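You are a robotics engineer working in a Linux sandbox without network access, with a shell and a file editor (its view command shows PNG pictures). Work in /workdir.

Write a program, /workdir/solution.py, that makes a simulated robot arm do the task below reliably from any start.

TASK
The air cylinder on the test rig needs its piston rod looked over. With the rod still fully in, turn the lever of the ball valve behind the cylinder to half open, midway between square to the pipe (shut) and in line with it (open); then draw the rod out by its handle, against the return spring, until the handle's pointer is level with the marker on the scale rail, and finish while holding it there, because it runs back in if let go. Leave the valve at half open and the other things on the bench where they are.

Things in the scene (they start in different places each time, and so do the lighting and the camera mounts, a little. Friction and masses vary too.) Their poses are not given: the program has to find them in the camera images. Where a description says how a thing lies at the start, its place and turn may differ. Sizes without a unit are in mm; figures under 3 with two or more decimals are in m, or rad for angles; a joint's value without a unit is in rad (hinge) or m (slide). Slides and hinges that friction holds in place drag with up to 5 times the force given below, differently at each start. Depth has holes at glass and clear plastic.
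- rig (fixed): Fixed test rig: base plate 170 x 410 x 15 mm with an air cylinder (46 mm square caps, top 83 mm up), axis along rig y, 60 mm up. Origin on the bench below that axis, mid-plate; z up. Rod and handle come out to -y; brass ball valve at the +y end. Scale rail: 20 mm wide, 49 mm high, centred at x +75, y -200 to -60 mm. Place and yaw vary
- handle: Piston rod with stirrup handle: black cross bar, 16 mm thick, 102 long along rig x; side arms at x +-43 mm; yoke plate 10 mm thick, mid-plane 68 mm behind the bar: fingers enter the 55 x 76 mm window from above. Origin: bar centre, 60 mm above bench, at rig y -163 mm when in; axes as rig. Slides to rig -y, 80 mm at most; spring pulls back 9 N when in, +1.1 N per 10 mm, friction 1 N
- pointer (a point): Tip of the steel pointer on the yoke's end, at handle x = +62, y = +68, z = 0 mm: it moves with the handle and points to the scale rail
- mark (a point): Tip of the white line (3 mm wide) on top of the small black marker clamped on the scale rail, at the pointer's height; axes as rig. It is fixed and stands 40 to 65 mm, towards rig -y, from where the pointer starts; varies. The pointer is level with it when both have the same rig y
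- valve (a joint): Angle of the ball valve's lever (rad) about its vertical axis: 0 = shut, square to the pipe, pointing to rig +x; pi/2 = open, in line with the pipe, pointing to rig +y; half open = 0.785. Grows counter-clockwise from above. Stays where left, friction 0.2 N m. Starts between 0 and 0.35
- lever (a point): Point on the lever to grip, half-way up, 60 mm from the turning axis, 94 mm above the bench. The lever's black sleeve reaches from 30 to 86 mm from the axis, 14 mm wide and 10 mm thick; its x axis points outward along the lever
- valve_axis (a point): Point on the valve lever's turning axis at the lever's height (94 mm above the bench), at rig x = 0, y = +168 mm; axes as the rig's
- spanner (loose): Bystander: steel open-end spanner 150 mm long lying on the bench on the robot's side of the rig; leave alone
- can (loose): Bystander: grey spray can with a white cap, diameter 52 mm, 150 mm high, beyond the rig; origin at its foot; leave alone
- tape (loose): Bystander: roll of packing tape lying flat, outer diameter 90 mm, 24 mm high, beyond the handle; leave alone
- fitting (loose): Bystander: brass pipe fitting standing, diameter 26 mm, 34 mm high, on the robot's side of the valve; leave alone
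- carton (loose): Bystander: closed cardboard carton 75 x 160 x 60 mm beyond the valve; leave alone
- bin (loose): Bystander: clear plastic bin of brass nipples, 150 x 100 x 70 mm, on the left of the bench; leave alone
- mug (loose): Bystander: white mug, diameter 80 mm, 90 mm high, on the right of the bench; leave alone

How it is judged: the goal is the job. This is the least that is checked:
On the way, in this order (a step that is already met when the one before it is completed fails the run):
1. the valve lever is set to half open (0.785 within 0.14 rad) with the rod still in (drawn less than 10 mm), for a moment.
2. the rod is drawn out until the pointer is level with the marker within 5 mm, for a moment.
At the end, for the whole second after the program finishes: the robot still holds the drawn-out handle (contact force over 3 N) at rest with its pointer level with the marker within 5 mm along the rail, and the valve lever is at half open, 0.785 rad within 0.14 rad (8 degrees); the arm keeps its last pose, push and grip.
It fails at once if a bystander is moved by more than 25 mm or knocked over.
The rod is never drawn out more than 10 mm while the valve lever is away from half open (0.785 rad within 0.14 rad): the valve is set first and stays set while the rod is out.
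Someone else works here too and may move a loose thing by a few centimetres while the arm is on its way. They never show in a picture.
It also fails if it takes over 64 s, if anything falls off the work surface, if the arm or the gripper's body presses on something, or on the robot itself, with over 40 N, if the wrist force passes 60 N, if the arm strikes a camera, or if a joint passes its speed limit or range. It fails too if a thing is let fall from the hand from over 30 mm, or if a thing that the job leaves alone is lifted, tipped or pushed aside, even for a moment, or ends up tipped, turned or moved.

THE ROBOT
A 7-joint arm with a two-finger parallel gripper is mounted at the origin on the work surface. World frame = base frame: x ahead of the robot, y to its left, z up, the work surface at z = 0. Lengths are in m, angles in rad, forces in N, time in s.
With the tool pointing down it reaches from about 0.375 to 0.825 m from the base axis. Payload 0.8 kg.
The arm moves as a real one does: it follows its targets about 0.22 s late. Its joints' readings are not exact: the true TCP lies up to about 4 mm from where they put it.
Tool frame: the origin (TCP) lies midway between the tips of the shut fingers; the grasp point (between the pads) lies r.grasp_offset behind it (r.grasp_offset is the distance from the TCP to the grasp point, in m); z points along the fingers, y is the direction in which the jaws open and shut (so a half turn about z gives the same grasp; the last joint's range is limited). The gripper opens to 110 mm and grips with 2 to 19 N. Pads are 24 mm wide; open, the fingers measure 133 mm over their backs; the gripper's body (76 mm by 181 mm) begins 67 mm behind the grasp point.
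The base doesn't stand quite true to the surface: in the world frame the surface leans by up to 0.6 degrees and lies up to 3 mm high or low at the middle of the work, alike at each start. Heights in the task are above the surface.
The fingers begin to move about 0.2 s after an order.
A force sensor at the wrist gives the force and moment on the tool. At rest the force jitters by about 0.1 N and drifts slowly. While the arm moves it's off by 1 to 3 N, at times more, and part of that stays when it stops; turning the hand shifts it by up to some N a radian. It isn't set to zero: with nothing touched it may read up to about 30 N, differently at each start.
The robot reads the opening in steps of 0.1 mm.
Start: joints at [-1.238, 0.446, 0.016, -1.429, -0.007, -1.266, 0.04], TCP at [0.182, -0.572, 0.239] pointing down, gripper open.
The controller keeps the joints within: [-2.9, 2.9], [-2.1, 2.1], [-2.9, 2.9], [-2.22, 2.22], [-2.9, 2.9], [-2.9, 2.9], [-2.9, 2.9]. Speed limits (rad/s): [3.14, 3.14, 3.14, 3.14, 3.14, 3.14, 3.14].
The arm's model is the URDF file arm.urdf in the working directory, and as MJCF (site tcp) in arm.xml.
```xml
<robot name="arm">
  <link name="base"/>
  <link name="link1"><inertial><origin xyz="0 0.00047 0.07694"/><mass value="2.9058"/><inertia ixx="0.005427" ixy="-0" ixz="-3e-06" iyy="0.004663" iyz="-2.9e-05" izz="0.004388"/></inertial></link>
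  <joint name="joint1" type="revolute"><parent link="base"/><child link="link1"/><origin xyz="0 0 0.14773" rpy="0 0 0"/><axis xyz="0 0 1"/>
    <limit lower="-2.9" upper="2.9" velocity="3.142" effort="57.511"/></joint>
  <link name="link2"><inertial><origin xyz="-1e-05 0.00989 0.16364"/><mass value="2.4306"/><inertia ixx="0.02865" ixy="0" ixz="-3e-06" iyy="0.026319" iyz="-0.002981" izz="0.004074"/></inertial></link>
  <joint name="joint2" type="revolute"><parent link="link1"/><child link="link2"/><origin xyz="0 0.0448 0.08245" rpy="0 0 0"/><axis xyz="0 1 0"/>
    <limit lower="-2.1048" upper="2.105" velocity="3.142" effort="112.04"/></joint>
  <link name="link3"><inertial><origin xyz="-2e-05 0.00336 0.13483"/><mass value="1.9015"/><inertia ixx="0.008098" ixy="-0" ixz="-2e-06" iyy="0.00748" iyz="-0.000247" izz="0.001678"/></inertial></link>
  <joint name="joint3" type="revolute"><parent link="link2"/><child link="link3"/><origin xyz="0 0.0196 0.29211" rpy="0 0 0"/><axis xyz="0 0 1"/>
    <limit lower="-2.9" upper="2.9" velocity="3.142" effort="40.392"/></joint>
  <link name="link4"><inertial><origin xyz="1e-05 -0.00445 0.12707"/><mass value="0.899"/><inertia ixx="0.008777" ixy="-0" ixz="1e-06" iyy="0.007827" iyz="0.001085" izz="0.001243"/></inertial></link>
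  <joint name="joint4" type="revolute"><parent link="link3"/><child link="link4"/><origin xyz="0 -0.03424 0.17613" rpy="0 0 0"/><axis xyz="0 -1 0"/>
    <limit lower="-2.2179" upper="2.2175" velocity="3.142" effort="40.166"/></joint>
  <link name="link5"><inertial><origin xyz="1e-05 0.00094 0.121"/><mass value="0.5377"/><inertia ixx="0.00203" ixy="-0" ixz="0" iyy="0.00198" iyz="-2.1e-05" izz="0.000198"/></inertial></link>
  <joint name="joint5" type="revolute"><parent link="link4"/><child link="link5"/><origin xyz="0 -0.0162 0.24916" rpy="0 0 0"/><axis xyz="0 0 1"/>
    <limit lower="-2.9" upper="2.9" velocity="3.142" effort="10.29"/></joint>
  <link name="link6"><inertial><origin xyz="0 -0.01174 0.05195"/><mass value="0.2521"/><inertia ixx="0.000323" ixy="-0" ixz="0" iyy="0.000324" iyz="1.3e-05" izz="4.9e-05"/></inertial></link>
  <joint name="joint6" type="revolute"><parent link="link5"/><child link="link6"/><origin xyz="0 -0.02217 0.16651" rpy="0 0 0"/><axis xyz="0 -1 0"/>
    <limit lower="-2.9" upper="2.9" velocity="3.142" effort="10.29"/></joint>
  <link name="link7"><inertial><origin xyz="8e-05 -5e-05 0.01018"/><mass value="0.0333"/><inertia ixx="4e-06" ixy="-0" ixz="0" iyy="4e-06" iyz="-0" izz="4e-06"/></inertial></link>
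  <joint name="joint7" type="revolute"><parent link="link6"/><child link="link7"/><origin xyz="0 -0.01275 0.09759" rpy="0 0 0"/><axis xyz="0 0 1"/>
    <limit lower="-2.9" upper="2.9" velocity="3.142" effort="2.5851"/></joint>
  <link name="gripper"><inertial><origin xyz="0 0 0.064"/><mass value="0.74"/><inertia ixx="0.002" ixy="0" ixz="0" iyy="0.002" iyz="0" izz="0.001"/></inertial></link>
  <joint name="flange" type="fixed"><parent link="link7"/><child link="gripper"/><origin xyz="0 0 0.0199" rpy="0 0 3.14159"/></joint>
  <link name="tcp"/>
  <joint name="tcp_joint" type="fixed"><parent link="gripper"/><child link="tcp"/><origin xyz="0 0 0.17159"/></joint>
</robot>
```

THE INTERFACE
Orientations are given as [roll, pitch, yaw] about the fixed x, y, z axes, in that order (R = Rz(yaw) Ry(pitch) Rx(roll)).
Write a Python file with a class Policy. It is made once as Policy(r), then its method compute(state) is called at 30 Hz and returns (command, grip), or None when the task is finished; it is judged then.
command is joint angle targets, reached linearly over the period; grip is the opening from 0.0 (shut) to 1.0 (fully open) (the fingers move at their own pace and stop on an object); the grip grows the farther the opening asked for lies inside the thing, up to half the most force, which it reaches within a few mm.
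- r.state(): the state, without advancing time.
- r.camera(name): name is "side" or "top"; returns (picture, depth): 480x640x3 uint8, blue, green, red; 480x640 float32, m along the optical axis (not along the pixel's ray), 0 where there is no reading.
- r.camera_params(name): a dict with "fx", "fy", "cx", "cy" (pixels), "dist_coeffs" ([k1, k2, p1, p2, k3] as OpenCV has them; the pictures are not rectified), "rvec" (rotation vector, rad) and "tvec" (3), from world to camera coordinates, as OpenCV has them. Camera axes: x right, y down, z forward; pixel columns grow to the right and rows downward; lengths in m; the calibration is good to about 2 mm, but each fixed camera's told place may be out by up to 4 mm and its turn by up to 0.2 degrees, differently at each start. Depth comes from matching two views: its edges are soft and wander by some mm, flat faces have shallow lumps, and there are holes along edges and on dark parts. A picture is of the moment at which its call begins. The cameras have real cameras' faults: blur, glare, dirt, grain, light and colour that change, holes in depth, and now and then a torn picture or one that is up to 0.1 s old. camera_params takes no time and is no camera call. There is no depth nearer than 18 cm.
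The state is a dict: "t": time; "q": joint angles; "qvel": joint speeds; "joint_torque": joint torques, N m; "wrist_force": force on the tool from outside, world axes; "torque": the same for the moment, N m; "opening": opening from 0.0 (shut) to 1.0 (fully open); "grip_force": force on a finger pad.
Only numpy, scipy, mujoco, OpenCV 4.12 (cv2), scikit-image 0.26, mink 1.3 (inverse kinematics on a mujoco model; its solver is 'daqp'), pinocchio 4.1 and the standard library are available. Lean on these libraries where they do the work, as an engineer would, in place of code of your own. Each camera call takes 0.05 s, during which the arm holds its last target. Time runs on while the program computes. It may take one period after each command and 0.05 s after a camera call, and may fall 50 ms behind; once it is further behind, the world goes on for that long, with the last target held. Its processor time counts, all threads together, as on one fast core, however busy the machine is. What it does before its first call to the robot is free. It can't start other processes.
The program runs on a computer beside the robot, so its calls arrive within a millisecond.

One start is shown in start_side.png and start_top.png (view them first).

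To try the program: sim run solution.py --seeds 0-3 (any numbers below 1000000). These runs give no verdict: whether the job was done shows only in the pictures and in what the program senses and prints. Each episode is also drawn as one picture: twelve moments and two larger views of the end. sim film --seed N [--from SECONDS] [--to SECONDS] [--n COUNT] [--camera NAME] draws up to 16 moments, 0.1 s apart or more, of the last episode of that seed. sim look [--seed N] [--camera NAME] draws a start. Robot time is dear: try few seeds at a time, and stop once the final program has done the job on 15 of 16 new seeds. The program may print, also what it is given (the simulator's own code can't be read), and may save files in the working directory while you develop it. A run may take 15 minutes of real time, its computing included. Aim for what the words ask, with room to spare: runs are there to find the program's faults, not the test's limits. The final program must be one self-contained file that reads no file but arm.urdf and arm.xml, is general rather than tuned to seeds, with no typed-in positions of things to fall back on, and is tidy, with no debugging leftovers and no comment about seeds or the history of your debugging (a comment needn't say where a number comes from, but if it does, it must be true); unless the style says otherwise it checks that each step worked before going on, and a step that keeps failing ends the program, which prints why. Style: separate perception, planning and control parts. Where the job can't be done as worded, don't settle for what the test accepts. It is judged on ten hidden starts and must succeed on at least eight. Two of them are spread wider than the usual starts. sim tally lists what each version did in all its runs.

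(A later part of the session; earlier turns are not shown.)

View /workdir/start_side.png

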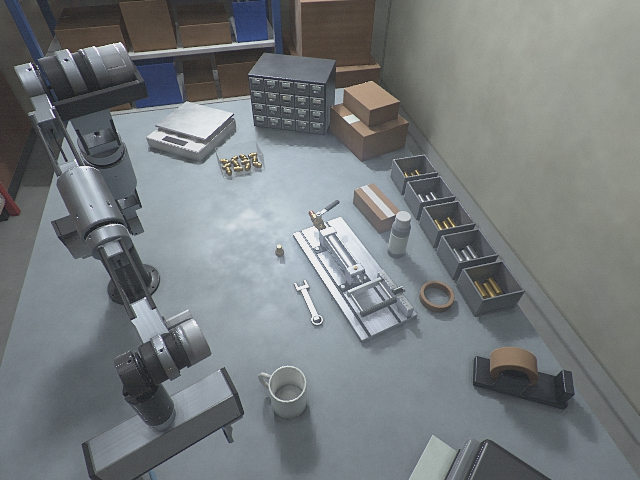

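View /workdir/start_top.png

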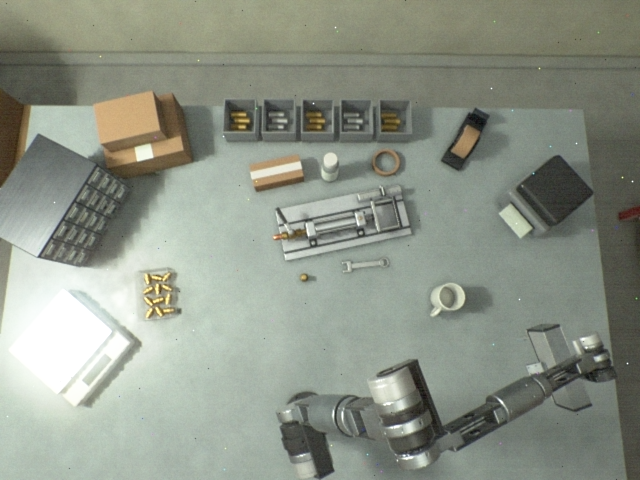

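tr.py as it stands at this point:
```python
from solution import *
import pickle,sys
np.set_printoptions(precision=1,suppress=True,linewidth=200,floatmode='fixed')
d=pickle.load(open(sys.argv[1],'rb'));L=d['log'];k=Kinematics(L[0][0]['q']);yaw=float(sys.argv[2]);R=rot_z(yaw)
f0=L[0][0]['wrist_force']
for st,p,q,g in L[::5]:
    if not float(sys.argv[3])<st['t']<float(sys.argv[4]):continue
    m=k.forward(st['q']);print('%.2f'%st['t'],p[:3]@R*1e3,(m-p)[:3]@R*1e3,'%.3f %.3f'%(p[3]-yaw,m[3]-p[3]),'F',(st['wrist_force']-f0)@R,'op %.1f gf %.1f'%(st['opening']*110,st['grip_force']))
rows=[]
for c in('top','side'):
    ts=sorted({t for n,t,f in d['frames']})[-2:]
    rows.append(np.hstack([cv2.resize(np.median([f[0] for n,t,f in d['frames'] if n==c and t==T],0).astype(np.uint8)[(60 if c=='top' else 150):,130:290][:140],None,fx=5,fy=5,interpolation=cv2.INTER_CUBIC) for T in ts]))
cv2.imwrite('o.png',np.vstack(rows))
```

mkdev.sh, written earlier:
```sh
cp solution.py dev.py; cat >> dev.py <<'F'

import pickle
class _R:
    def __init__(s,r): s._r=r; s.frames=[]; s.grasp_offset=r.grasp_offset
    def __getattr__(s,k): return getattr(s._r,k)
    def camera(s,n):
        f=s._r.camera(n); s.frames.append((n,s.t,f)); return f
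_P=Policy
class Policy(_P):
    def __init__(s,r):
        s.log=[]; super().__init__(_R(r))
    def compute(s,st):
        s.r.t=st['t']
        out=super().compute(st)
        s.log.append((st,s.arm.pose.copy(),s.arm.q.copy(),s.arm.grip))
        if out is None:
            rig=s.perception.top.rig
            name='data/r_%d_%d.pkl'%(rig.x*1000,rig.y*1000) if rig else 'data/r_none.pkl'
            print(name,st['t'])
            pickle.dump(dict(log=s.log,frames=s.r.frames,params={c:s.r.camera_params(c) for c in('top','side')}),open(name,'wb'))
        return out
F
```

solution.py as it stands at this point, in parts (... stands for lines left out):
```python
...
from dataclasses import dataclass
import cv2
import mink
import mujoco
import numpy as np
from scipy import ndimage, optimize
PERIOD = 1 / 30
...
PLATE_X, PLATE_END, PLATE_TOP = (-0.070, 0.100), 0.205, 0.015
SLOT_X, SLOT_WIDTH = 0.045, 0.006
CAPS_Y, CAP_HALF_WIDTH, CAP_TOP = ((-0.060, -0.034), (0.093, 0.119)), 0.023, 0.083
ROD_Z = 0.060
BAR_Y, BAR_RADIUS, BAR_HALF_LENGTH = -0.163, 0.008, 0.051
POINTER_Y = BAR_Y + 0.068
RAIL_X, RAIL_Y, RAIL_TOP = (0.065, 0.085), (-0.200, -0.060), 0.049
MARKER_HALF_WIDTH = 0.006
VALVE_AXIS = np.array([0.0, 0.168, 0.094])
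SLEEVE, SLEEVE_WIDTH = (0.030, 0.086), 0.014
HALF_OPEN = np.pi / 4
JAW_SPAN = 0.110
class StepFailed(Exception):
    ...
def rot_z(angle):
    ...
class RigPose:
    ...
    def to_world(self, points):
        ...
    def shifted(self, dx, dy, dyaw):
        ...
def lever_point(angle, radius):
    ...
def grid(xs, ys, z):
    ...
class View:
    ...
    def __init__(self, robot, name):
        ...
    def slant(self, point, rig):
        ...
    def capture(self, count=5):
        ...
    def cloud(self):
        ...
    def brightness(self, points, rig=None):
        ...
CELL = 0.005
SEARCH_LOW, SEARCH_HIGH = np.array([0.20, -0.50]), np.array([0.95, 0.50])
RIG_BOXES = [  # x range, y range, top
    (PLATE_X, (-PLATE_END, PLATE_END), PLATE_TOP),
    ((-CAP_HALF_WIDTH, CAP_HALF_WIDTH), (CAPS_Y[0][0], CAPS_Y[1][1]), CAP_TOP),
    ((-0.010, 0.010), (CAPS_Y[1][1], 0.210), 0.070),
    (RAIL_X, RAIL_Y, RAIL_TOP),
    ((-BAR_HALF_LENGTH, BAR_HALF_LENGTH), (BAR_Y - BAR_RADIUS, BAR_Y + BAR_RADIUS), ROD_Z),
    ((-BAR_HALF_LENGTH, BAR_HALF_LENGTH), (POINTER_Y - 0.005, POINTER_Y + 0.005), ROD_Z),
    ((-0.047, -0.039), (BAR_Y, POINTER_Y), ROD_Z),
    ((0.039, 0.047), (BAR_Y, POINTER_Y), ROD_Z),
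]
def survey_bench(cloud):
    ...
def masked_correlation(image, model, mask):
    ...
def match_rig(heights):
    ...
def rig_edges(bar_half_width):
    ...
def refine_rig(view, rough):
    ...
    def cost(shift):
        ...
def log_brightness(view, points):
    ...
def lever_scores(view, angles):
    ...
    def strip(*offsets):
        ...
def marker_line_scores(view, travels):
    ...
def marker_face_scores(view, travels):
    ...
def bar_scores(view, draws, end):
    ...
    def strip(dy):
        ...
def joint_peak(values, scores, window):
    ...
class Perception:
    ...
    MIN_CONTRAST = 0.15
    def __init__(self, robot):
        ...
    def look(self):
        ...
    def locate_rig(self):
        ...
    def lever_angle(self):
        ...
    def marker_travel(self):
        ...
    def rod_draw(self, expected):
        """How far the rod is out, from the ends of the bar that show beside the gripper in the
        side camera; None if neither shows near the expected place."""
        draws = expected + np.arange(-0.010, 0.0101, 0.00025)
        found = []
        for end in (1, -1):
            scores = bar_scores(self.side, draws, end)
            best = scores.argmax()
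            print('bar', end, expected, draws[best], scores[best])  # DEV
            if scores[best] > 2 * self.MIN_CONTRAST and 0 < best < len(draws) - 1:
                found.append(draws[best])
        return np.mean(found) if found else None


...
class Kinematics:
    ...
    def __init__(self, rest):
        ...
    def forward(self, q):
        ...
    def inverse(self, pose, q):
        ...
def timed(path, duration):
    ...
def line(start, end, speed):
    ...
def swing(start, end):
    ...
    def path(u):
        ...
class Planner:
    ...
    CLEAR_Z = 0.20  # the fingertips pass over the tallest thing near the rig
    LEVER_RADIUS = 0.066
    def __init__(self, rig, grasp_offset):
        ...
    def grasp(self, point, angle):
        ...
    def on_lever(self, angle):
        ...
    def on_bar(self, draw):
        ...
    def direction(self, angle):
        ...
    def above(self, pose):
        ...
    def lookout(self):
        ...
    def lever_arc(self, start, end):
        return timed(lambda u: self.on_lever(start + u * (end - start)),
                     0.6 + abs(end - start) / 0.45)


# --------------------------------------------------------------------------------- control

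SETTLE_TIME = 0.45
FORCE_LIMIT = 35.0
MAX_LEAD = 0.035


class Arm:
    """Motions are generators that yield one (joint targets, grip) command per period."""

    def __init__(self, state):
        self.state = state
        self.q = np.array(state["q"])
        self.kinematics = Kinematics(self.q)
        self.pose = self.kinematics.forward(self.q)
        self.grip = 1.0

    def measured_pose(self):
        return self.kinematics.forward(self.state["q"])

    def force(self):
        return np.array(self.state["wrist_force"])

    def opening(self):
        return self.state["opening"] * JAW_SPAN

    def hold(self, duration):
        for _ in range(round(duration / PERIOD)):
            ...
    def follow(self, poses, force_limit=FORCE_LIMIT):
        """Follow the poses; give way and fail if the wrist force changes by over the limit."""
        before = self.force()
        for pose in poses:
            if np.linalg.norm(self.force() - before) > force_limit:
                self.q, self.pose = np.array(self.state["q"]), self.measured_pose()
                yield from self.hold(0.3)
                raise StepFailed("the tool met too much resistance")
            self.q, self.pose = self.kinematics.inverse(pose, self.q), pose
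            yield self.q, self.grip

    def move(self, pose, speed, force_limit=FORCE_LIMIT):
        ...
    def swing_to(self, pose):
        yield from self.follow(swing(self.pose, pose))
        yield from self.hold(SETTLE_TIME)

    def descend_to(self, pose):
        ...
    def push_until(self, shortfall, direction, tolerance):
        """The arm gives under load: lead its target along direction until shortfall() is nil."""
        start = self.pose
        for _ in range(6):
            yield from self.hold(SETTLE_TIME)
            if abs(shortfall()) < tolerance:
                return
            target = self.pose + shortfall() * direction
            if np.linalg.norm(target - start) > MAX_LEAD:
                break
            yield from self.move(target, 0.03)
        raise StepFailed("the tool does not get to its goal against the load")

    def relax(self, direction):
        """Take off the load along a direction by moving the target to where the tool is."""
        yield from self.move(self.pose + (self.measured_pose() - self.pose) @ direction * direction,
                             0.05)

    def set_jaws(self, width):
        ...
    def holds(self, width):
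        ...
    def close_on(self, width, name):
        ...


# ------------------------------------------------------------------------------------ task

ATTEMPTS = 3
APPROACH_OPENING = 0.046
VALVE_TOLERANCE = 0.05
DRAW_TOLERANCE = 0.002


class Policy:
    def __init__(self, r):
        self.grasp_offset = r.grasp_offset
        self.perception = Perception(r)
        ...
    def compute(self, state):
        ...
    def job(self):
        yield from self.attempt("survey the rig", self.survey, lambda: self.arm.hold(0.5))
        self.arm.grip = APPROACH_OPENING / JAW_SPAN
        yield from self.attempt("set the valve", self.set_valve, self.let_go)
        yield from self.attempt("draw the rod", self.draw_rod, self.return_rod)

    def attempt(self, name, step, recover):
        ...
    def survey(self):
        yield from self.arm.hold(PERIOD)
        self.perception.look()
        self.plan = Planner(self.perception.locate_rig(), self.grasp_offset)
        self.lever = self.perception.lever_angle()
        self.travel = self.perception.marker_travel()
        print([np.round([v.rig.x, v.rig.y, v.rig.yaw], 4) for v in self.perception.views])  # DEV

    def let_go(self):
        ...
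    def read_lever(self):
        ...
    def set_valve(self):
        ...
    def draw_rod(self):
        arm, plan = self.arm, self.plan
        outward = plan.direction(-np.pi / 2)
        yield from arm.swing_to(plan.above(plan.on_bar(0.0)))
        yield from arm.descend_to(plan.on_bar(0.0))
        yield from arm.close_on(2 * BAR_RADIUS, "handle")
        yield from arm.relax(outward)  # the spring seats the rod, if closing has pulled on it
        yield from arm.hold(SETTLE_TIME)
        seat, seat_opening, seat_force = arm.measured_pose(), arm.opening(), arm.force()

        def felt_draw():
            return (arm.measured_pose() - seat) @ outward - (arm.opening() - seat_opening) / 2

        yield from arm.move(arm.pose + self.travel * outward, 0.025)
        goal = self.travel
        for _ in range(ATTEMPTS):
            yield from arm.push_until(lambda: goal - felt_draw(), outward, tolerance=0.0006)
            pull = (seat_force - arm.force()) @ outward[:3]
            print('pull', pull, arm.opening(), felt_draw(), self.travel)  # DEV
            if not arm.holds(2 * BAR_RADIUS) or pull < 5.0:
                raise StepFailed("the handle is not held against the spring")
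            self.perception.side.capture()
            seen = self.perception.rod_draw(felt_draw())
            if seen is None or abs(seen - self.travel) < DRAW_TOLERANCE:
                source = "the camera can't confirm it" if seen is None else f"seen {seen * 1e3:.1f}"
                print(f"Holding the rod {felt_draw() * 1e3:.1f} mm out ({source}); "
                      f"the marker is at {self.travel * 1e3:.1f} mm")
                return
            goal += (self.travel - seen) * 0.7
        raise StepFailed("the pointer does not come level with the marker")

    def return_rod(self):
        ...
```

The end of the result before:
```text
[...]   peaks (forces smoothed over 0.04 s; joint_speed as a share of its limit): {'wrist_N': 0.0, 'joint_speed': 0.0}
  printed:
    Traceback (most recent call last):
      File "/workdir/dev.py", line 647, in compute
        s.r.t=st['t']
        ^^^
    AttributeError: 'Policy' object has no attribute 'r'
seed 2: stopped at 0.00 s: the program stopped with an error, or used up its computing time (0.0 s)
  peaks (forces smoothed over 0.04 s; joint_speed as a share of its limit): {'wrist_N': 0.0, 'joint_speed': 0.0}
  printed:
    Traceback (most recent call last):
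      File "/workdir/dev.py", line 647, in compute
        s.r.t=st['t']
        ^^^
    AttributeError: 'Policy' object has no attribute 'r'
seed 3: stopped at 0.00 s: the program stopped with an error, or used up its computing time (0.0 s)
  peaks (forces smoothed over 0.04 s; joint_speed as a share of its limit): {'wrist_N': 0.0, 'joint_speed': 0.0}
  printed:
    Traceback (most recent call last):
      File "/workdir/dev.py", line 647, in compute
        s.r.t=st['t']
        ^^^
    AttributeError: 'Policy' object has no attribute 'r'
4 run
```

```bash
cd /workdir; sed -i 's/s.log=\[\]; super().__init__(_R(r))/s.log=[]; s.r=_R(r); super().__init__(s.r)/; s/if s.t<.01/if s.t<.1/' mkdev.sh; sh mkdev.sh; sim run dev.py --seeds 0-3
```

```text
seed 0: ran (28.47 s, 0.59 s of it while the program computed)
  peaks (forces smoothed over 0.04 s; joint_speed as a share of its limit): {'wrist_N': 16.94, 'joint_speed': 0.32}
  printed:
    lever [0.27  0.245] [0.33779326 0.6808621 ]
    marker [0.04225 0.042  ] [0.50535107 0.47980356]
    [array([ 0.5142, -0.009 , -0.2915]), array([ 0.5096, -0.0104, -0.2884])]
    lever [0.76 0.75] [0.38217357 0.7479471 ]
    Valve set: the lever stands at 0.76 rad
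    pull 11.70226798970002 0.015828022578295704 0.04223078328589881 0.04225000000000001
    bar 1 0.04223078328589881 0.04248078328589882 0.7985902
    bar -1 0.04223078328589881 0.04173078328589882 0.5894197
    Holding the rod 42.2 mm out (seen 42.1); the marker is at 42.3 mm
    data/r_514_-9.pkl 26.925
seed 1: ran (30.24 s, 0.92 s of it while the program computed)
  peaks (forces smoothed over 0.04 s; joint_speed as a share of its limit): {'wrist_N': 23.8, 'joint_speed': 0.32}
  printed:
    lever [0.115 0.115] [0.43723395 0.6759261 ]
    marker [0.05475 0.05525] [0.4522009  0.31741256]
    [array([0.5391, 0.0527, 0.2709]), array([0.5428, 0.0408, 0.2717])]
    lever [0.785 0.795] [0.39930964 0.75359106]
    Valve set: the lever stands at 0.79 rad
    pull 19.018608242663362 0.015973233794610343 0.0547005902328586 0.05475000000000002
    bar 1 0.0547005902328586 0.0447005902328586 0.004918456
    bar -1 0.0547005902328586 0.05370059023285861 0.46450937
    Holding the rod 54.7 mm out (seen 53.7); the marker is at 54.8 mm
    data/r_539_52.pkl 28.6917
seed 2: ran (29.64 s, 0.79 s of it while the program computed)
  peaks (forces smoothed over 0.04 s; joint_speed as a share of its limit): {'wrist_N': 19.01, 'joint_speed': 0.32}
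  printed:
    lever [ 0.01  -0.015] [0.58174133 0.5357132 ]
    marker [0.04775 0.0505 ] [0.52597284 0.45802015]
    [array([ 5.287e-01, -3.000e-04, -2.455e-01]), array([ 0.5266,  0.0028, -0.2469])]
    lever [0.755 0.745] [0.38627592 0.5902398 ]
    Valve set: the lever stands at 0.75 rad
    pull 17.343606477128095 0.015973233794610343 0.047690728393136504 0.047750000000000015
    bar 1 0.047690728393136504 0.04794072839313651 0.49463224
    bar -1 0.047690728393136504 0.04944072839313651 0.47769117
    Holding the rod 47.7 mm out (seen 48.7); the marker is at 47.8 mm
    data/r_528_0.pkl 28.0917
seed 3: ran (39.23 s, 0.74 s of it while the program computed)
  peaks (forces smoothed over 0.04 s; joint_speed as a share of its limit): {'wrist_N': 22.07, 'joint_speed': 0.32}
  printed:
    lever [0.05 0.02] [0.5189975  0.64732796]
    marker [0.0555  0.05425] [0.5020609 0.7553028]
    [array([0.4583, 0.0249, 0.047 ]), array([0.4584, 0.0246, 0.0493])]
    lever [0.725 0.705] [0.39306274 0.643731  ]
    Try 1 to set the valve: the lever stands at 0.72 rad
    lever [0.8  0.78] [0.3847733  0.58139616]
    Valve set: the lever stands at 0.79 rad
    pull 15.10828489242074 0.015973233794610343 0.05543667352228949 0.05550000000000002
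    bar 1 0.05543667352228949 0.045686673522289487 0.23260319
    bar -1 0.05543667352228949 0.054686673522289495 0.8584442
    Holding the rod 55.4 mm out (seen 54.7); the marker is at 55.5 mm
    data/r_458_24.pkl 37.6083
seed 0 drawn, picture: /workdir/pics/film_15_0.png
seed 1 drawn, picture: /workdir/pics/film_15_1.png
seed 2 drawn, picture: /workdir/pics/film_15_2.png
seed 3 drawn, picture: /workdir/pics/film_15_3.png
4 run
```

```bash
cd /workdir; cat > chk.py <<'E'
from solution import *
import pickle,sys,io,contextlib
class R:
    def __init__(s,d):s.d=d;s.q={}
    def at(s,T):s.q={c:[f for n,t,f in s.d['frames'] if n==c and t==T] for c in('top','side')}
    def camera_params(s,c):return s.d['params'][c]
    def camera(s,c):
        p,D=s.q[c].pop(0);im=np.full((480,640,3),int(p.mean()),np.uint8);im[80:400,180:500]=p
        return im,(D.astype(np.float32) if D is not None else np.zeros((480,640),np.float32))
def B(v,P):return cv2.cvtColor(np.clip(v.brightness(P)*.85,0,255).astype(np.uint8),cv2.COLOR_GRAY2BGR)
tiles=[]
for f in sys.argv[1:]:
    d=pickle.load(open(f,'rb'));r=R(d);p=Perception(r);ts=sorted({t for n,t,_ in d['frames']})
    with contextlib.redirect_stdout(io.StringIO()):
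        r.at(ts[0]);p.look();p.locate_rig();tr=p.marker_travel()
    g=.0004
    r.at([t for n,t,_ in d['frames'] if n=='top'][-1]);p.top.capture()
    a=B(p.top,grid(np.arange(.1,-.02,-g)[:300],np.arange(.26,.14,-g)[:300],.094))
    for an,col in((.785,(0,255,0)),(.645,(0,0,255)),(.925,(0,0,255))):
        for q in lever_point(an,np.array([0,.03,.06,.09,.1])):cv2.circle(a,(int((.26-q[1])/g),int((.1-q[0])/g)),2,col,-1)
    r.at(ts[-1]);p.side.capture();y0=POINTER_Y-tr+.04;g=.00027
    b=B(p.side,grid(np.arange(.1,.01,-g)[:300],np.arange(y0,y0-.09,-g)[:300],.06))
    for dy,col in((0,(0,255,0)),(.005,(0,0,255)),(-.005,(0,0,255))):b[::8,int((.04+dy)/g)]=col
    cv2.putText(a,f[5:-4],(3,290),0,.5,(255,0,0));tiles.append(np.hstack([a,b]))
while len(tiles)%2:tiles.append(tiles[0]*0)
cv2.imwrite('o.png',np.vstack([np.hstack(tiles[i:i+2]) for i in range(0,len(tiles),2)]))
E
python3 chk.py data/r_*; python3 tr.py data/r_539_52.pkl .27 6 30 | awk 'NR%2' > /tmp/x; python3 chk.py data/r_*; cat /tmp/x
```

View /workdir/o.png

View /workdir/pics/film_15_1.png

```text
6.09 [599.7  76.7 111.1] [0.0 0.0 3.5] 0.116 0.000 F [2.7 6.7 0.1] op 46.0 gf 0.0
6.42 [599.7  76.7  97.6] [ 0.2  0.1 10.5] 0.116 0.000 F [3.2 7.0 0.5] op 46.0 gf 0.0
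6.76 [599.7  76.7  84.0] [-0.1  0.0  9.1] 0.116 0.000 F [2.6 6.4 0.5] op 46.0 gf 0.0
7.09 [599.7  76.7  81.6] [-0.1  0.0  1.4] 0.116 0.000 F [2.7 6.4 0.0] op 46.0 gf 0.0
7.42 [599.7  76.7  81.6] [0.0 0.1 0.2] 0.116 0.000 F [2.2 6.3 0.1] op 46.0 gf 0.0
7.76 [599.7  76.7  81.6] [0.0 0.0 0.0] 0.116 0.000 F [2.4 6.2 0.0] op 44.4 gf 0.0
8.09 [599.7  76.7  81.6] [0.0 0.3 0.0] 0.116 0.001 F [2.4 7.3 0.3] op 14.2 gf 9.5
8.43 [599.6  78.1  81.6] [ 0.2 -1.1  0.0] 0.138 -0.020 F [2.4 7.1 0.1] op 14.1 gf 9.5
8.76 [598.2  85.2  81.5] [ 1.2 -6.7 -0.0] 0.246 -0.087 F [2.3 5.2 0.8] op 13.9 gf 9.5
9.09 [594.2  96.6  81.5] [ 3.3 -9.9 -0.3] 0.431 -0.138 F [-1.5  3.6  8.8] op 13.9 gf 9.5
9.43 [587.8 107.6  81.5] [ 5.2 -9.8 -0.4] 0.624 -0.142 F [-1.6  4.5 10.4] op 13.9 gf 9.5
9.76 [582.4 114.1  81.5] [ 4.5 -6.9 -0.4] 0.751 -0.092 F [-1.4  4.3 10.6] op 13.9 gf 9.5
10.09 [580.8 115.8  81.6] [ 2.0 -3.7 -0.4] 0.786 -0.027 F [-0.8  4.3  9.8] op 13.9 gf 9.5
10.43 [580.8 115.8  81.6] [ 1.0 -2.7 -0.4] 0.787 -0.005 F [-1.3  4.5 10.0] op 13.9 gf 9.5
10.76 [580.3 116.2  81.6] [ 1.4 -3.1 -0.4] 0.787 -0.004 F [-1.5  4.5  9.8] op 13.9 gf 9.5
11.09 [579.0 117.6  81.6] [ 2.5 -4.3 -0.4] 0.787 -0.002 F [1.2 3.1 7.8] op 13.9 gf 9.5
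11.43 [579.0 117.6  81.6] [ 2.5 -4.2 -0.4] 0.787 -0.001 F [2.4 3.1 7.2] op 13.9 gf 9.5
11.76 [577.5 119.1  81.6] [ 3.9 -5.6 -0.4] 0.787 -0.001 F [2.8 2.7 6.8] op 13.9 gf 9.5
12.09 [577.5 119.1  81.6] [ 3.7 -5.4 -0.4] 0.787 0.001 F [4.6 1.7 5.1] op 14.1 gf 9.5
12.43 [577.1 119.5  81.6] [ 4.1 -5.7 -0.4] 0.787 0.001 F [4.5 1.7 5.2] op 14.1 gf 9.5
12.76 [576.3 120.3  81.6] [ 4.4 -5.9 -0.4] 0.787 0.002 F [5.1 1.8 4.8] op 14.2 gf 9.6
13.09 [576.3 120.3  81.6] [ 4.1 -5.7 -0.4] 0.787 0.002 F [5.6 1.7 4.3] op 14.2 gf 9.6
13.43 [580.7 115.8  81.6] [-0.4 -1.2 -0.4] 0.787 0.002 F [5.5 1.6 4.3] op 14.2 gf 9.6
13.76 [581.2 115.4  81.6] [-0.8 -0.8 -0.3] 0.787 0.007 F [4.7 6.5 2.4] op 14.2 gf 9.5
14.09 [581.2 115.4  81.6] [-2.4  0.3 -1.5] 0.787 0.003 F [0.4 8.8 0.2] op 45.5 gf 0.0
14.43 [581.2 115.4  87.3] [-0.4 -0.1 -6.1] 0.787 0.000 F [ 0.5  8.6 -0.2] op 46.0 gf 0.0
14.76 [581.2 115.4 140.8] [ -1.0  -0.3 -43.4] 0.787 -0.000 F [ 1.2  9.0 -0.8] op 46.0 gf 0.0
15.09 [581.2 115.4 194.2] [  0.5   0.0 -36.0] 0.787 -0.002 F [0.2 7.9 1.0] op 46.0 gf 0.0
15.43 [577.6 118.7 200.5] [ 4.0 -3.2 -4.3] 0.787 -0.001 F [0.6 8.1 0.8] op 46.0 gf 0.0
15.76 [501.3 175.8 210.0] [ 63.6 -45.1  -5.7] 0.787 -0.005 F [ 1.5  9.2 -1.6] op 46.0 gf 0.0
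16.09 [421.2 215.0 219.5] [ 54.7 -23.4  -3.4] 0.787 -0.001 F [-1.4  8.2 -0.8] op 46.0 gf 0.0
16.43 [417.2 216.4 220.0] [ 5.0 -1.0  1.0] 0.787 0.001 F [0.4 8.3 0.1] op 46.0 gf 0.0
17.26 [417.3 216.3 220.0] [-0.2  0.4 -0.0] 0.786 0.001 F [0.2 8.6 0.1] op 46.0 gf 0.0
17.59 [436.5 194.6 218.7] [-18.4  20.2   1.3] 0.737 0.046 F [ 0.4  9.6 -0.0] op 46.0 gf 0.0
17.93 [493.7 107.7 214.4] [-44.3  68.3   2.9] 0.565 0.133 F [1.3 9.6 0.1] op 46.0 gf 0.0
18.26 [543.0 -42.8 208.1] [-33.8 114.2   4.2] 0.318 0.182 F [3.1 8.7 1.1] op 46.0 gf 0.0
18.59 [ 547.0 -188.6  202.7] [ -0.3 106.3   3.3] 0.105 0.151 F [ 2.1  8.4 -0.5] op 46.0 gf 0.0
18.93 [ 535.6 -256.8  200.2] [ 7.4 47.3  0.9] 0.009 0.063 F [2.8 6.0 0.3] op 46.0 gf 0.0
19.26 [ 534.4 -262.0  200.0] [ 0.6  5.1 -0.1] 0.001 0.006 F [ 3.0  5.1 -0.2] op 46.0 gf 0.0
19.59 [ 534.4 -262.0  200.0] [0.4 1.1 0.0] 0.001 0.002 F [ 2.8  5.7 -0.2] op 46.0 gf 0.0
19.93 [ 534.4 -262.0  181.5] [ 0.8 -0.1 17.6] 0.001 0.000 F [ 2.6  5.8 -0.5] op 46.0 gf 0.0
20.26 [ 534.4 -262.0  121.2] [ 1.5 -0.7 45.0] 0.001 0.000 F [3.7 6.5 0.3] op 46.0 gf 0.0
20.59 [ 534.4 -262.0   82.6] [ 0.8 -0.5 25.0] 0.001 0.002 F [ 2.2  5.0 -0.2] op 46.0 gf 0.0
20.93 [ 534.4 -262.0   79.9] [ 0.1 -0.2  3.0] 0.001 0.000 F [ 2.7  5.7 -0.1] op 46.0 gf 0.0
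21.26 [ 534.4 -262.0   68.3] [ 0.2 -0.2  9.4] 0.001 -0.000 F [ 2.9  6.3 -0.1] op 46.0 gf 0.0
21.59 [ 534.4 -262.0   53.3] [-0.1 -0.1 10.3] 0.001 -0.000 F [2.8 5.8 0.2] op 46.0 gf 0.0
21.93 [ 534.4 -262.0   49.0] [-0.2 -0.1  2.4] 0.001 -0.000 F [ 2.4  5.7 -0.2] op 46.0 gf 0.0
22.26 [ 534.4 -262.0   49.0] [-0.0 -0.1  0.2] 0.001 -0.000 F [ 3.0  6.2 -0.0] op 46.0 gf 0.0
22.59 [ 534.4 -262.0   49.0] [-0.0 -0.1  0.0] 0.001 -0.000 F [2.8 6.0 0.3] op 46.0 gf 0.0
22.93 [ 534.4 -262.0   49.0] [-0.1 -1.8  0.0] 0.001 -0.001 F [ 5.8  5.5 -0.0] op 15.8 gf 9.5
23.26 [ 534.4 -263.7   49.0] [-0.1 -0.1  0.0] 0.001 -0.001 F [ 6.6  2.0 -1.3] op 15.8 gf 9.5
23.59 [ 534.4 -263.8   49.0] [-0.1  0.0 -0.0] 0.001 -0.001 F [7.7 3.0 0.7] op 15.8 gf 9.5
23.93 [ 534.4 -263.9   49.0] [-0.1  0.1 -0.0] 0.001 -0.001 F [7.8 3.0 0.6] op 15.8 gf 9.5
24.26 [ 534.4 -266.6   49.0] [-0.1  2.8 -0.0] 0.001 -0.001 F [8.2 4.2 1.5] op 15.8 gf 9.5
24.59 [ 534.4 -274.6   49.0] [-0.2 10.8 -0.1] 0.001 0.002 F [ 4.9 12.8  7.8] op 15.8 gf 9.5
24.93 [ 534.4 -287.1   49.1] [-0.2 18.5 -0.2] 0.001 0.005 F [ 2.3 17.6 12.1] op 15.8 gf 9.5
25.26 [ 534.5 -300.7   49.1] [-0.2 20.3 -0.2] 0.001 0.006 F [ 1.4 18.9 14.2] op 15.8 gf 9.5
25.59 [ 534.5 -311.7   49.1] [-0.2 19.2 -0.3] 0.001 0.007 F [ 0.4 20.3 15.1] op 15.8 gf 9.5
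25.93 [ 534.5 -317.5   49.2] [-0.2 15.8 -0.2] 0.001 0.007 F [ 0.6 21.0 15.9] op 15.8 gf 9.5
26.26 [ 534.5 -318.6   49.2] [-0.2 12.6 -0.2] 0.001 0.007 F [ 0.1 20.8 15.7] op 15.8 gf 9.5
26.59 [ 534.5 -318.6   49.2] [-0.2 11.9 -0.2] 0.001 0.007 F [-0.2 20.8 15.8] op 15.8 gf 9.5
26.93 [ 534.5 -320.5   49.2] [-0.2 13.8 -0.2] 0.001 0.007 F [-0.2 20.7 16.3] op 15.8 gf 9.5
27.26 [ 534.5 -329.7   49.2] [-0.2 19.1 -0.3] 0.001 0.008 F [-0.9 21.7 16.7] op 16.0 gf 9.5
27.59 [ 534.5 -330.4   49.2] [-0.2 13.5 -0.3] 0.001 0.008 F [-0.9 21.9 17.0] op 16.0 gf 9.5
27.93 [ 534.5 -330.5   49.2] [-0.2 13.0 -0.3] 0.001 0.008 F [-0.8 21.9 17.3] op 16.0 gf 9.5
28.26 [ 534.5 -331.6   49.2] [-0.2 13.6 -0.3] 0.001 0.008 F [-1.2 22.1 17.2] op 16.0 gf 9.5
28.59 [ 534.5 -331.6   49.2] [-0.2 13.0 -0.3] 0.001 0.008 F [-0.9 21.8 17.3] op 16.0 gf 9.5
numpy/_core/fromnumeric.py:3860: RuntimeWarning: Mean of empty slice.
  return _methods._mean(a, axis=axis, dtype=dtype,
numpy/_core/_methods.py:144: RuntimeWarning: invalid value encountered in scalar divide
  ret = ret.dtype.type(ret / rcount)
/workdir/tr.py:12: RuntimeWarning: invalid value encountered in cast
  rows.append(np.hstack([cv2.resize(np.median([f[0] for n,t,f in d['frames'] if n==c and t==T],0).astype(np.uint8)[(60 if c=='top' else 150):,130:290][:140],None,fx=5,fy=5,interpolation=cv2.INTER_CUBIC) for T in ts]))
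Traceback (most recent call last):
  File "/workdir/tr.py", line 12, in <module>
    rows.append(np.hstack([cv2.resize(np.median([f[0] for n,t,f in d['frames'] if n==c and t==T],0).astype(np.uint8)[(60 if c=='top' else 150):,130:290][:140],None,fx=5,fy=5,interpolation=cv2.INTER_CUBIC) for T in ts]))
                                      ~~~~~~~~~~~~~~~~~~~~~~~~~~~~~~~~~~~~~~~~~~~~~~~~~~~~~~~~~~~~~~~~~~~~~~~~~~~~~~^^^^^^^^^^^^^^^^^^^^^^^^^^^^^^^^^^^^
IndexError: invalid index to scalar variable.
```

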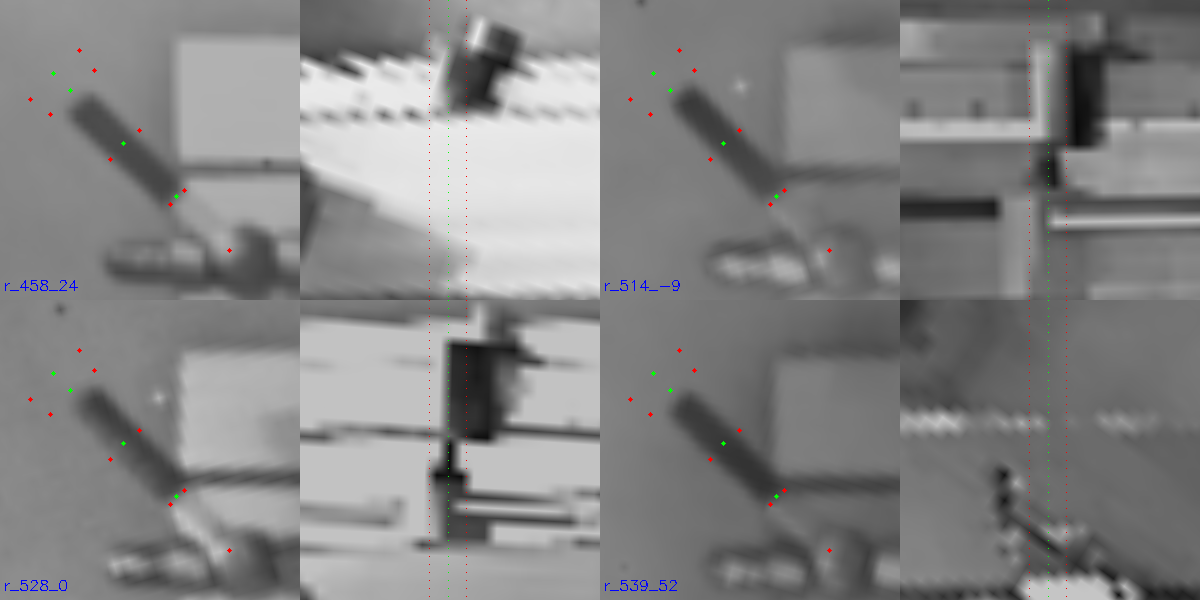

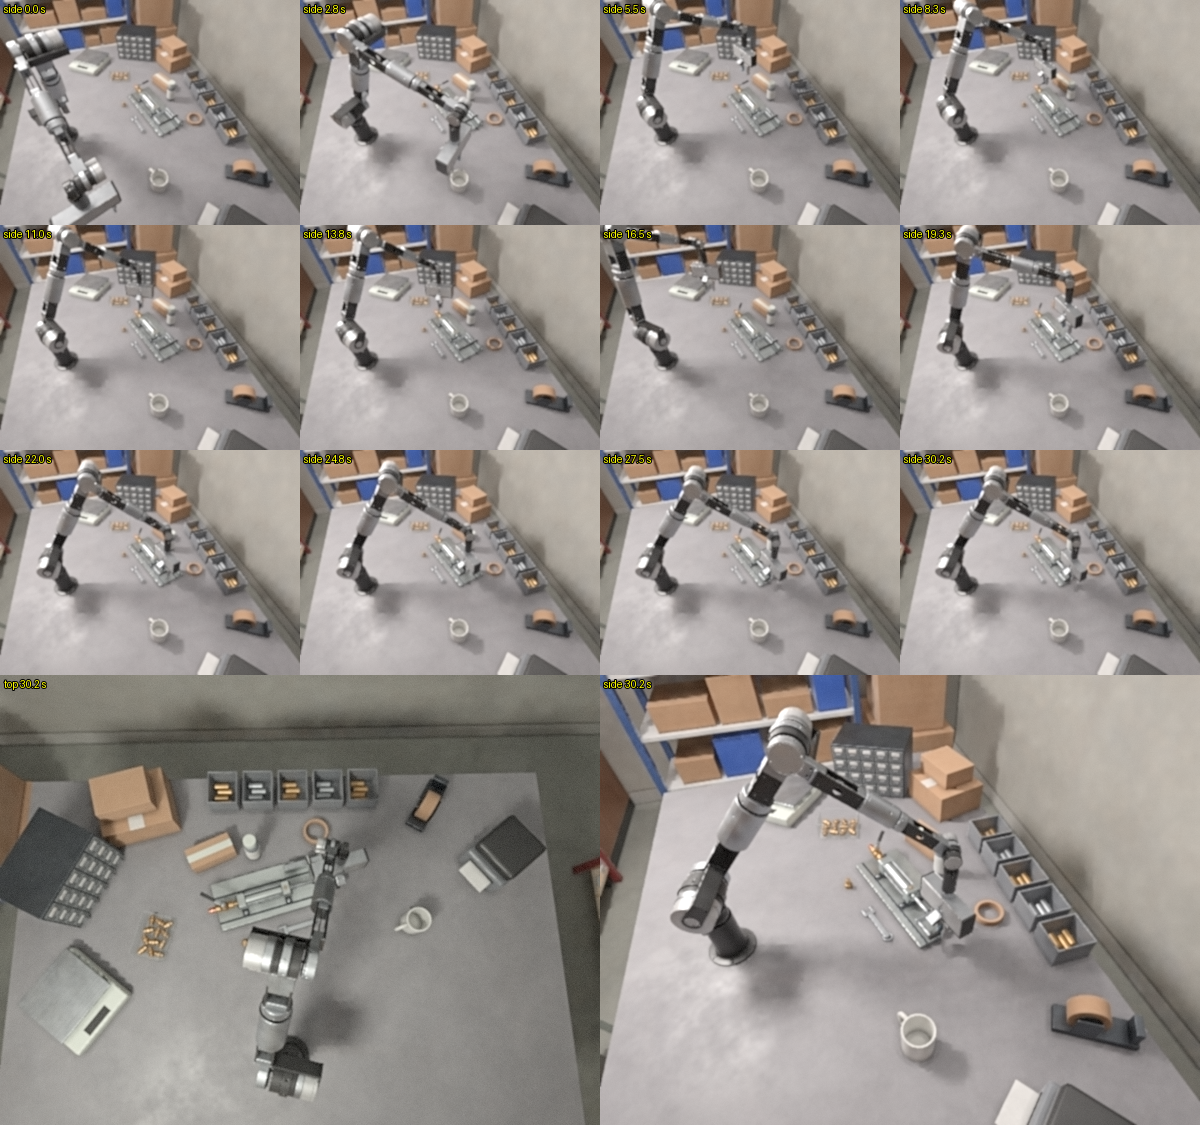

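```bash
cd /workdir; python3 - <<'E'
s=open('solution.py').read()
def rep(a,b):
    global s
    assert s.count(a)==1,a
    s=s.replace(a,b)
rep("FORCE_LIMIT = 35.0\nMAX_LEAD = 0.035\n","FORCE_LIMIT = 40.0\n")
rep('''        self.grip = 1.0
''','''        self.grip = 1.0
        self.force_zero = np.array(state["wrist_force"])
''')
rep('''    def force(self):
        return np.array(self.state["wrist_force"])
''','''    def tare(self):
        """Zero the wrist force; for when the tool touches nothing."""
        self.force_zero = np.array(self.state["wrist_force"])

    def force(self):
        return self.state["wrist_force"] - self.force_zero
''')
rep('''if the wrist force changes by over the limit."""
        before = self.force()
''','''if the wrist force passes the limit."""
''')
rep("np.linalg.norm(self.force() - before)","np.linalg.norm(self.force())")
rep('''        yield from self.follow(swing(self.pose, pose))
        yield from self.hold(SETTLE_TIME)
''','''        yield from self.follow(swing(self.pose, pose))
        yield from self.hold(SETTLE_TIME)
        self.tare()
''')
rep('''until shortfall() is nil."""
        start = self.pose
        for _ in range(6):
            yield from self.hold(SETTLE_TIME)
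            if abs(shortfall()) < tolerance:
                return
            target = self.pose + shortfall() * direction
            if np.linalg.norm(target - start) > MAX_LEAD:
                break
            yield from self.move(target, 0.03)
        raise StepFailed("the tool does not get to its goal against the load")
''','''until shortfall() is nil,
        or for a few rounds. The caller checks what came of it."""
        yield from self.hold(SETTLE_TIME)
        for _ in range(4):
            if abs(shortfall()) < tolerance:
                break
            yield from self.move(self.pose + np.clip(shortfall(), -0.02, 0.02) * direction, 0.03)
            yield from self.hold(SETTLE_TIME)
''')
rep('''        yield from self.move(self.pose + (self.measured_pose() - self.pose) @ direction * direction,
                             0.05)
''','''        give = (self.measured_pose() - self.pose) @ direction
        yield from self.move(self.pose + give * direction, 0.05, force_limit=np.inf)
''')
rep("seat, seat_opening, seat_force = arm.measured_pose(), arm.opening(), arm.force()","seat, seat_opening = arm.measured_pose(), arm.opening()")
rep("(seat_force - arm.force()) @ outward[:3]","-arm.force() @ outward[:3]")
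i=s.index("            seen = self.perception.rod_draw");j=s.index('        raise StepFailed("the pointer does not')
s=s[:i]+'''            felt = felt_draw()
            seen = self.perception.rod_draw(felt)
            draw = felt if seen is None else (felt + seen) / 2
            if abs(draw - self.travel) < DRAW_TOLERANCE:
                by_eye = "hidden from the camera" if seen is None else f"{seen * 1e3:.1f} mm seen"
                print(f"Holding the rod out: {felt * 1e3:.1f} mm by the joints, {by_eye}; "
                      f"the marker is at {self.travel * 1e3:.1f} mm")
                return
            goal = felt + self.travel - draw
'''+s[j:]
rep("DRAW_TOLERANCE = 0.002","DRAW_TOLERANCE = 0.0012")
rep("np.arange(-0.010, 0.0101, 0.00025)","np.arange(-0.007, 0.0071, 0.00025)")
rep("found.append(draws[best])","found.append((scores[best], draws[best]))")
rep("np.mean(found) if found","max(found)[1] if found")
open('solution.py','w').write(s)
E
sh mkdev.sh; sed 's/self.travel = self.perception.marker_travel()/self.travel = 0.076/; s/yield from self.attempt("draw the rod", self.draw_rod, self.return_rod)/&; yield from self.arm.hold(2); print(self.arm.opening(),self.arm.force(),self.arm.measured_pose()-self.arm.pose)/' dev.py > stress.py; sim run stress.py --seeds 4; mv $(ls -t data/r_*|head -1) data/stress.pkl; mkdir -p data/old; mv data/r_* data/old; sim run dev.py --seeds 5-10
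```

```text
seed 4: ran (32.04 s, 0.66 s of it while the program computed)
  peaks (forces smoothed over 0.04 s; joint_speed as a share of its limit): {'wrist_N': 25.79, 'joint_speed': 0.31}
  printed:
    lever [0.085 0.065] [0.5133391 0.6167303]
    [array([ 0.5629, -0.1059, -0.0169]), array([ 0.564 , -0.1031, -0.013 ])]
    lever [0.79  0.785] [0.39224583 0.59285975]
    Valve set: the lever stands at 0.79 rad
    pull 18.36097562568809 0.015973233794610343 0.07593649667965972 0.076
    bar 1 0.07593649667965972 0.06893649667965972 -0.00053083897
    bar -1 0.07593649667965972 0.07568649667965972 0.8295734
    Holding the rod out: 75.9 mm by the joints, 75.7 mm seen; the marker is at 76.0 mm
    0.015973233794610343 [-4.77010127 18.51471743 17.44436857] [ 0.000305    0.01441581 -0.00044573  0.00943688]
    data/r_562_-105.pkl 30.7417
seed 4 drawn, picture: /workdir/pics/film_16_4.png
1 run
seed 5: ran (29.24 s, 0.49 s of it while the program computed)
  peaks (forces smoothed over 0.04 s; joint_speed as a share of its limit): {'wrist_N': 23.19, 'joint_speed': 0.32}
  printed:
    lever [0.07  0.085] [0.28674302 0.5879272 ]
    marker [0.05475 0.05325] [0.48385668 0.59993666]
    [array([ 0.4936,  0.089 , -0.2115]), array([ 0.4942,  0.0898, -0.2081])]
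    lever [0.76  0.775] [0.23957661 0.683757  ]
    Valve set: the lever stands at 0.77 rad
    pull 15.877410175995173 0.015973233794610343 0.054687501036210354 0.05475000000000002
    bar 1 0.054687501036210354 0.05468750103621036 0.81363475
    bar -1 0.054687501036210354 0.05443750103621036 0.43203545
    Holding the rod out: 54.7 mm by the joints, 54.7 mm seen; the marker is at 54.8 mm
    data/r_493_89.pkl 27.6917
seed 6: ran (28.42 s, 0.93 s of it while the program computed)
  peaks (forces smoothed over 0.04 s; joint_speed as a share of its limit): {'wrist_N': 21.22, 'joint_speed': 0.32}
  printed:
    lever [0.105 0.125] [0.4588142 0.702419 ]
    marker [0.049   0.04975] [0.41827488 0.33742583]
    [array([ 0.5031, -0.0659, -0.0733]), array([ 0.5065, -0.061 , -0.0776])]
    lever [0.755 0.765] [0.42056537 0.7746846 ]
    Valve set: the lever stands at 0.76 rad
    pull 14.937751292134294 0.015828022578295704 0.048961050216468224 0.049000000000000016
    bar 1 0.048961050216468224 0.05046105021646823 0.23202586
    bar -1 0.048961050216468224 0.04871105021646823 0.6355287
    Holding the rod out: 49.0 mm by the joints, 48.7 mm seen; the marker is at 49.0 mm
    data/r_503_-65.pkl 26.8667
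seed 7: ran (28.06 s, 0.74 s of it while the program computed)
  peaks (forces smoothed over 0.04 s; joint_speed as a share of its limit): {'wrist_N': 22.41, 'joint_speed': 0.32}
  printed:
    lever [0.29 0.3 ] [0.48240456 0.5356727 ]
    marker [0.0435 0.0435] [0.3689332  0.48025614]
    [array([ 0.4867,  0.1377, -0.1635]), array([ 0.4848,  0.1397, -0.1641])]
    lever [0.775 0.785] [0.4027408  0.52223194]
    Valve set: the lever stands at 0.78 rad
    pull 14.568970189092287 0.015828022578295704 0.042969482347184 0.04350000000000001
    bar 1 0.042969482347184 0.041969482347184006 0.35177767
    bar -1 0.042969482347184 0.041969482347184006 0.6250689
    Holding the rod out: 43.0 mm by the joints, 42.0 mm seen; the marker is at 43.5 mm
    data/r_486_137.pkl 26.5083
seed 8: ran (39.06 s, 0.38 s of it while the program computed)
  peaks (forces smoothed over 0.04 s; joint_speed as a share of its limit): {'wrist_N': 21.76, 'joint_speed': 0.33}
  printed:
    lever [0.12  0.125] [0.48752326 0.47657162]
    marker [0.05575 0.055  ] [0.40950346 0.2538772 ]
    [array([0.5142, 0.11  , 0.171 ]), array([0.5129, 0.1046, 0.1689])]
    lever [0.71  0.715] [0.3460167  0.59417635]
    Try 1 to set the valve: the lever stands at 0.71 rad
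    lever [0.78 0.79] [0.343024  0.6365604]
    Valve set: the lever stands at 0.79 rad
    pull 15.752085299152116 0.015828022578295704 0.05570665391613665 0.05575000000000002
    bar 1 0.05570665391613665 0.06270665391613665 0.032883286
    bar -1 0.05570665391613665 0.054956653916136654 0.64441156
    Holding the rod out: 55.7 mm by the joints, 55.0 mm seen; the marker is at 55.8 mm
    data/r_514_110.pkl 37.5083
seed 9: ran (29.08 s, 1.13 s of it while the program computed)
  peaks (forces smoothed over 0.04 s; joint_speed as a share of its limit): {'wrist_N': 21.13, 'joint_speed': 0.33}
  printed:
    lever [0.315 0.31 ] [0.34632286 0.4421785 ]
    marker [0.04325 0.04275] [0.3800912  0.26711693]
    [array([0.4767, 0.0882, 0.1664]), array([0.468 , 0.0889, 0.1711])]
    lever [0.75 0.78] [0.2608673  0.55680746]
    Valve set: the lever stands at 0.77 rad
    pull 14.565878652376236 0.015973233794610343 0.043208728836509946 0.04325000000000001
    bar 1 0.043208728836509946 0.03745872883650995 0.034903526
    bar -1 0.043208728836509946 0.043708728836509954 0.5134642
    Holding the rod out: 43.2 mm by the joints, 43.7 mm seen; the marker is at 43.3 mm
    data/r_476_88.pkl 27.5333
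seed 10: ran (30.58 s, 0.43 s of it while the program computed)
  peaks (forces smoothed over 0.04 s; joint_speed as a share of its limit): {'wrist_N': 22.81, 'joint_speed': 0.32}
  printed:
    lever [0.29  0.305] [0.4940599 0.50582  ]
    marker [0.0625  0.06225] [0.43825197 0.24734274]
    [array([ 0.5672, -0.0352, -0.2113]), array([ 0.5653, -0.0285, -0.2125])]
    lever [0.77  0.795] [0.45684442 0.66629416]
    Valve set: the lever stands at 0.78 rad
    pull 17.033868339855527 0.015973233794610343 0.06241777681603264 0.06250000000000003
    bar 1 0.06241777681603264 0.06291777681603264 0.20091522
    bar -1 0.06241777681603264 0.061417776816032645 0.30649328
    Holding the rod out: 62.4 mm by the joints, 61.4 mm seen; the marker is at 62.5 mm
    data/r_567_-35.pkl 29.0333
seed 5 drawn, picture: /workdir/pics/film_22_5.png
seed 6 drawn, picture: /workdir/pics/film_22_6.png
seed 7 drawn, picture: /workdir/pics/film_22_7.png
seed 8 drawn, picture: /workdir/pics/film_22_8.png
seed 9 drawn, picture: /workdir/pics/film_22_9.png
seed 10 drawn, picture: /workdir/pics/film_22_10.png
6 run
```

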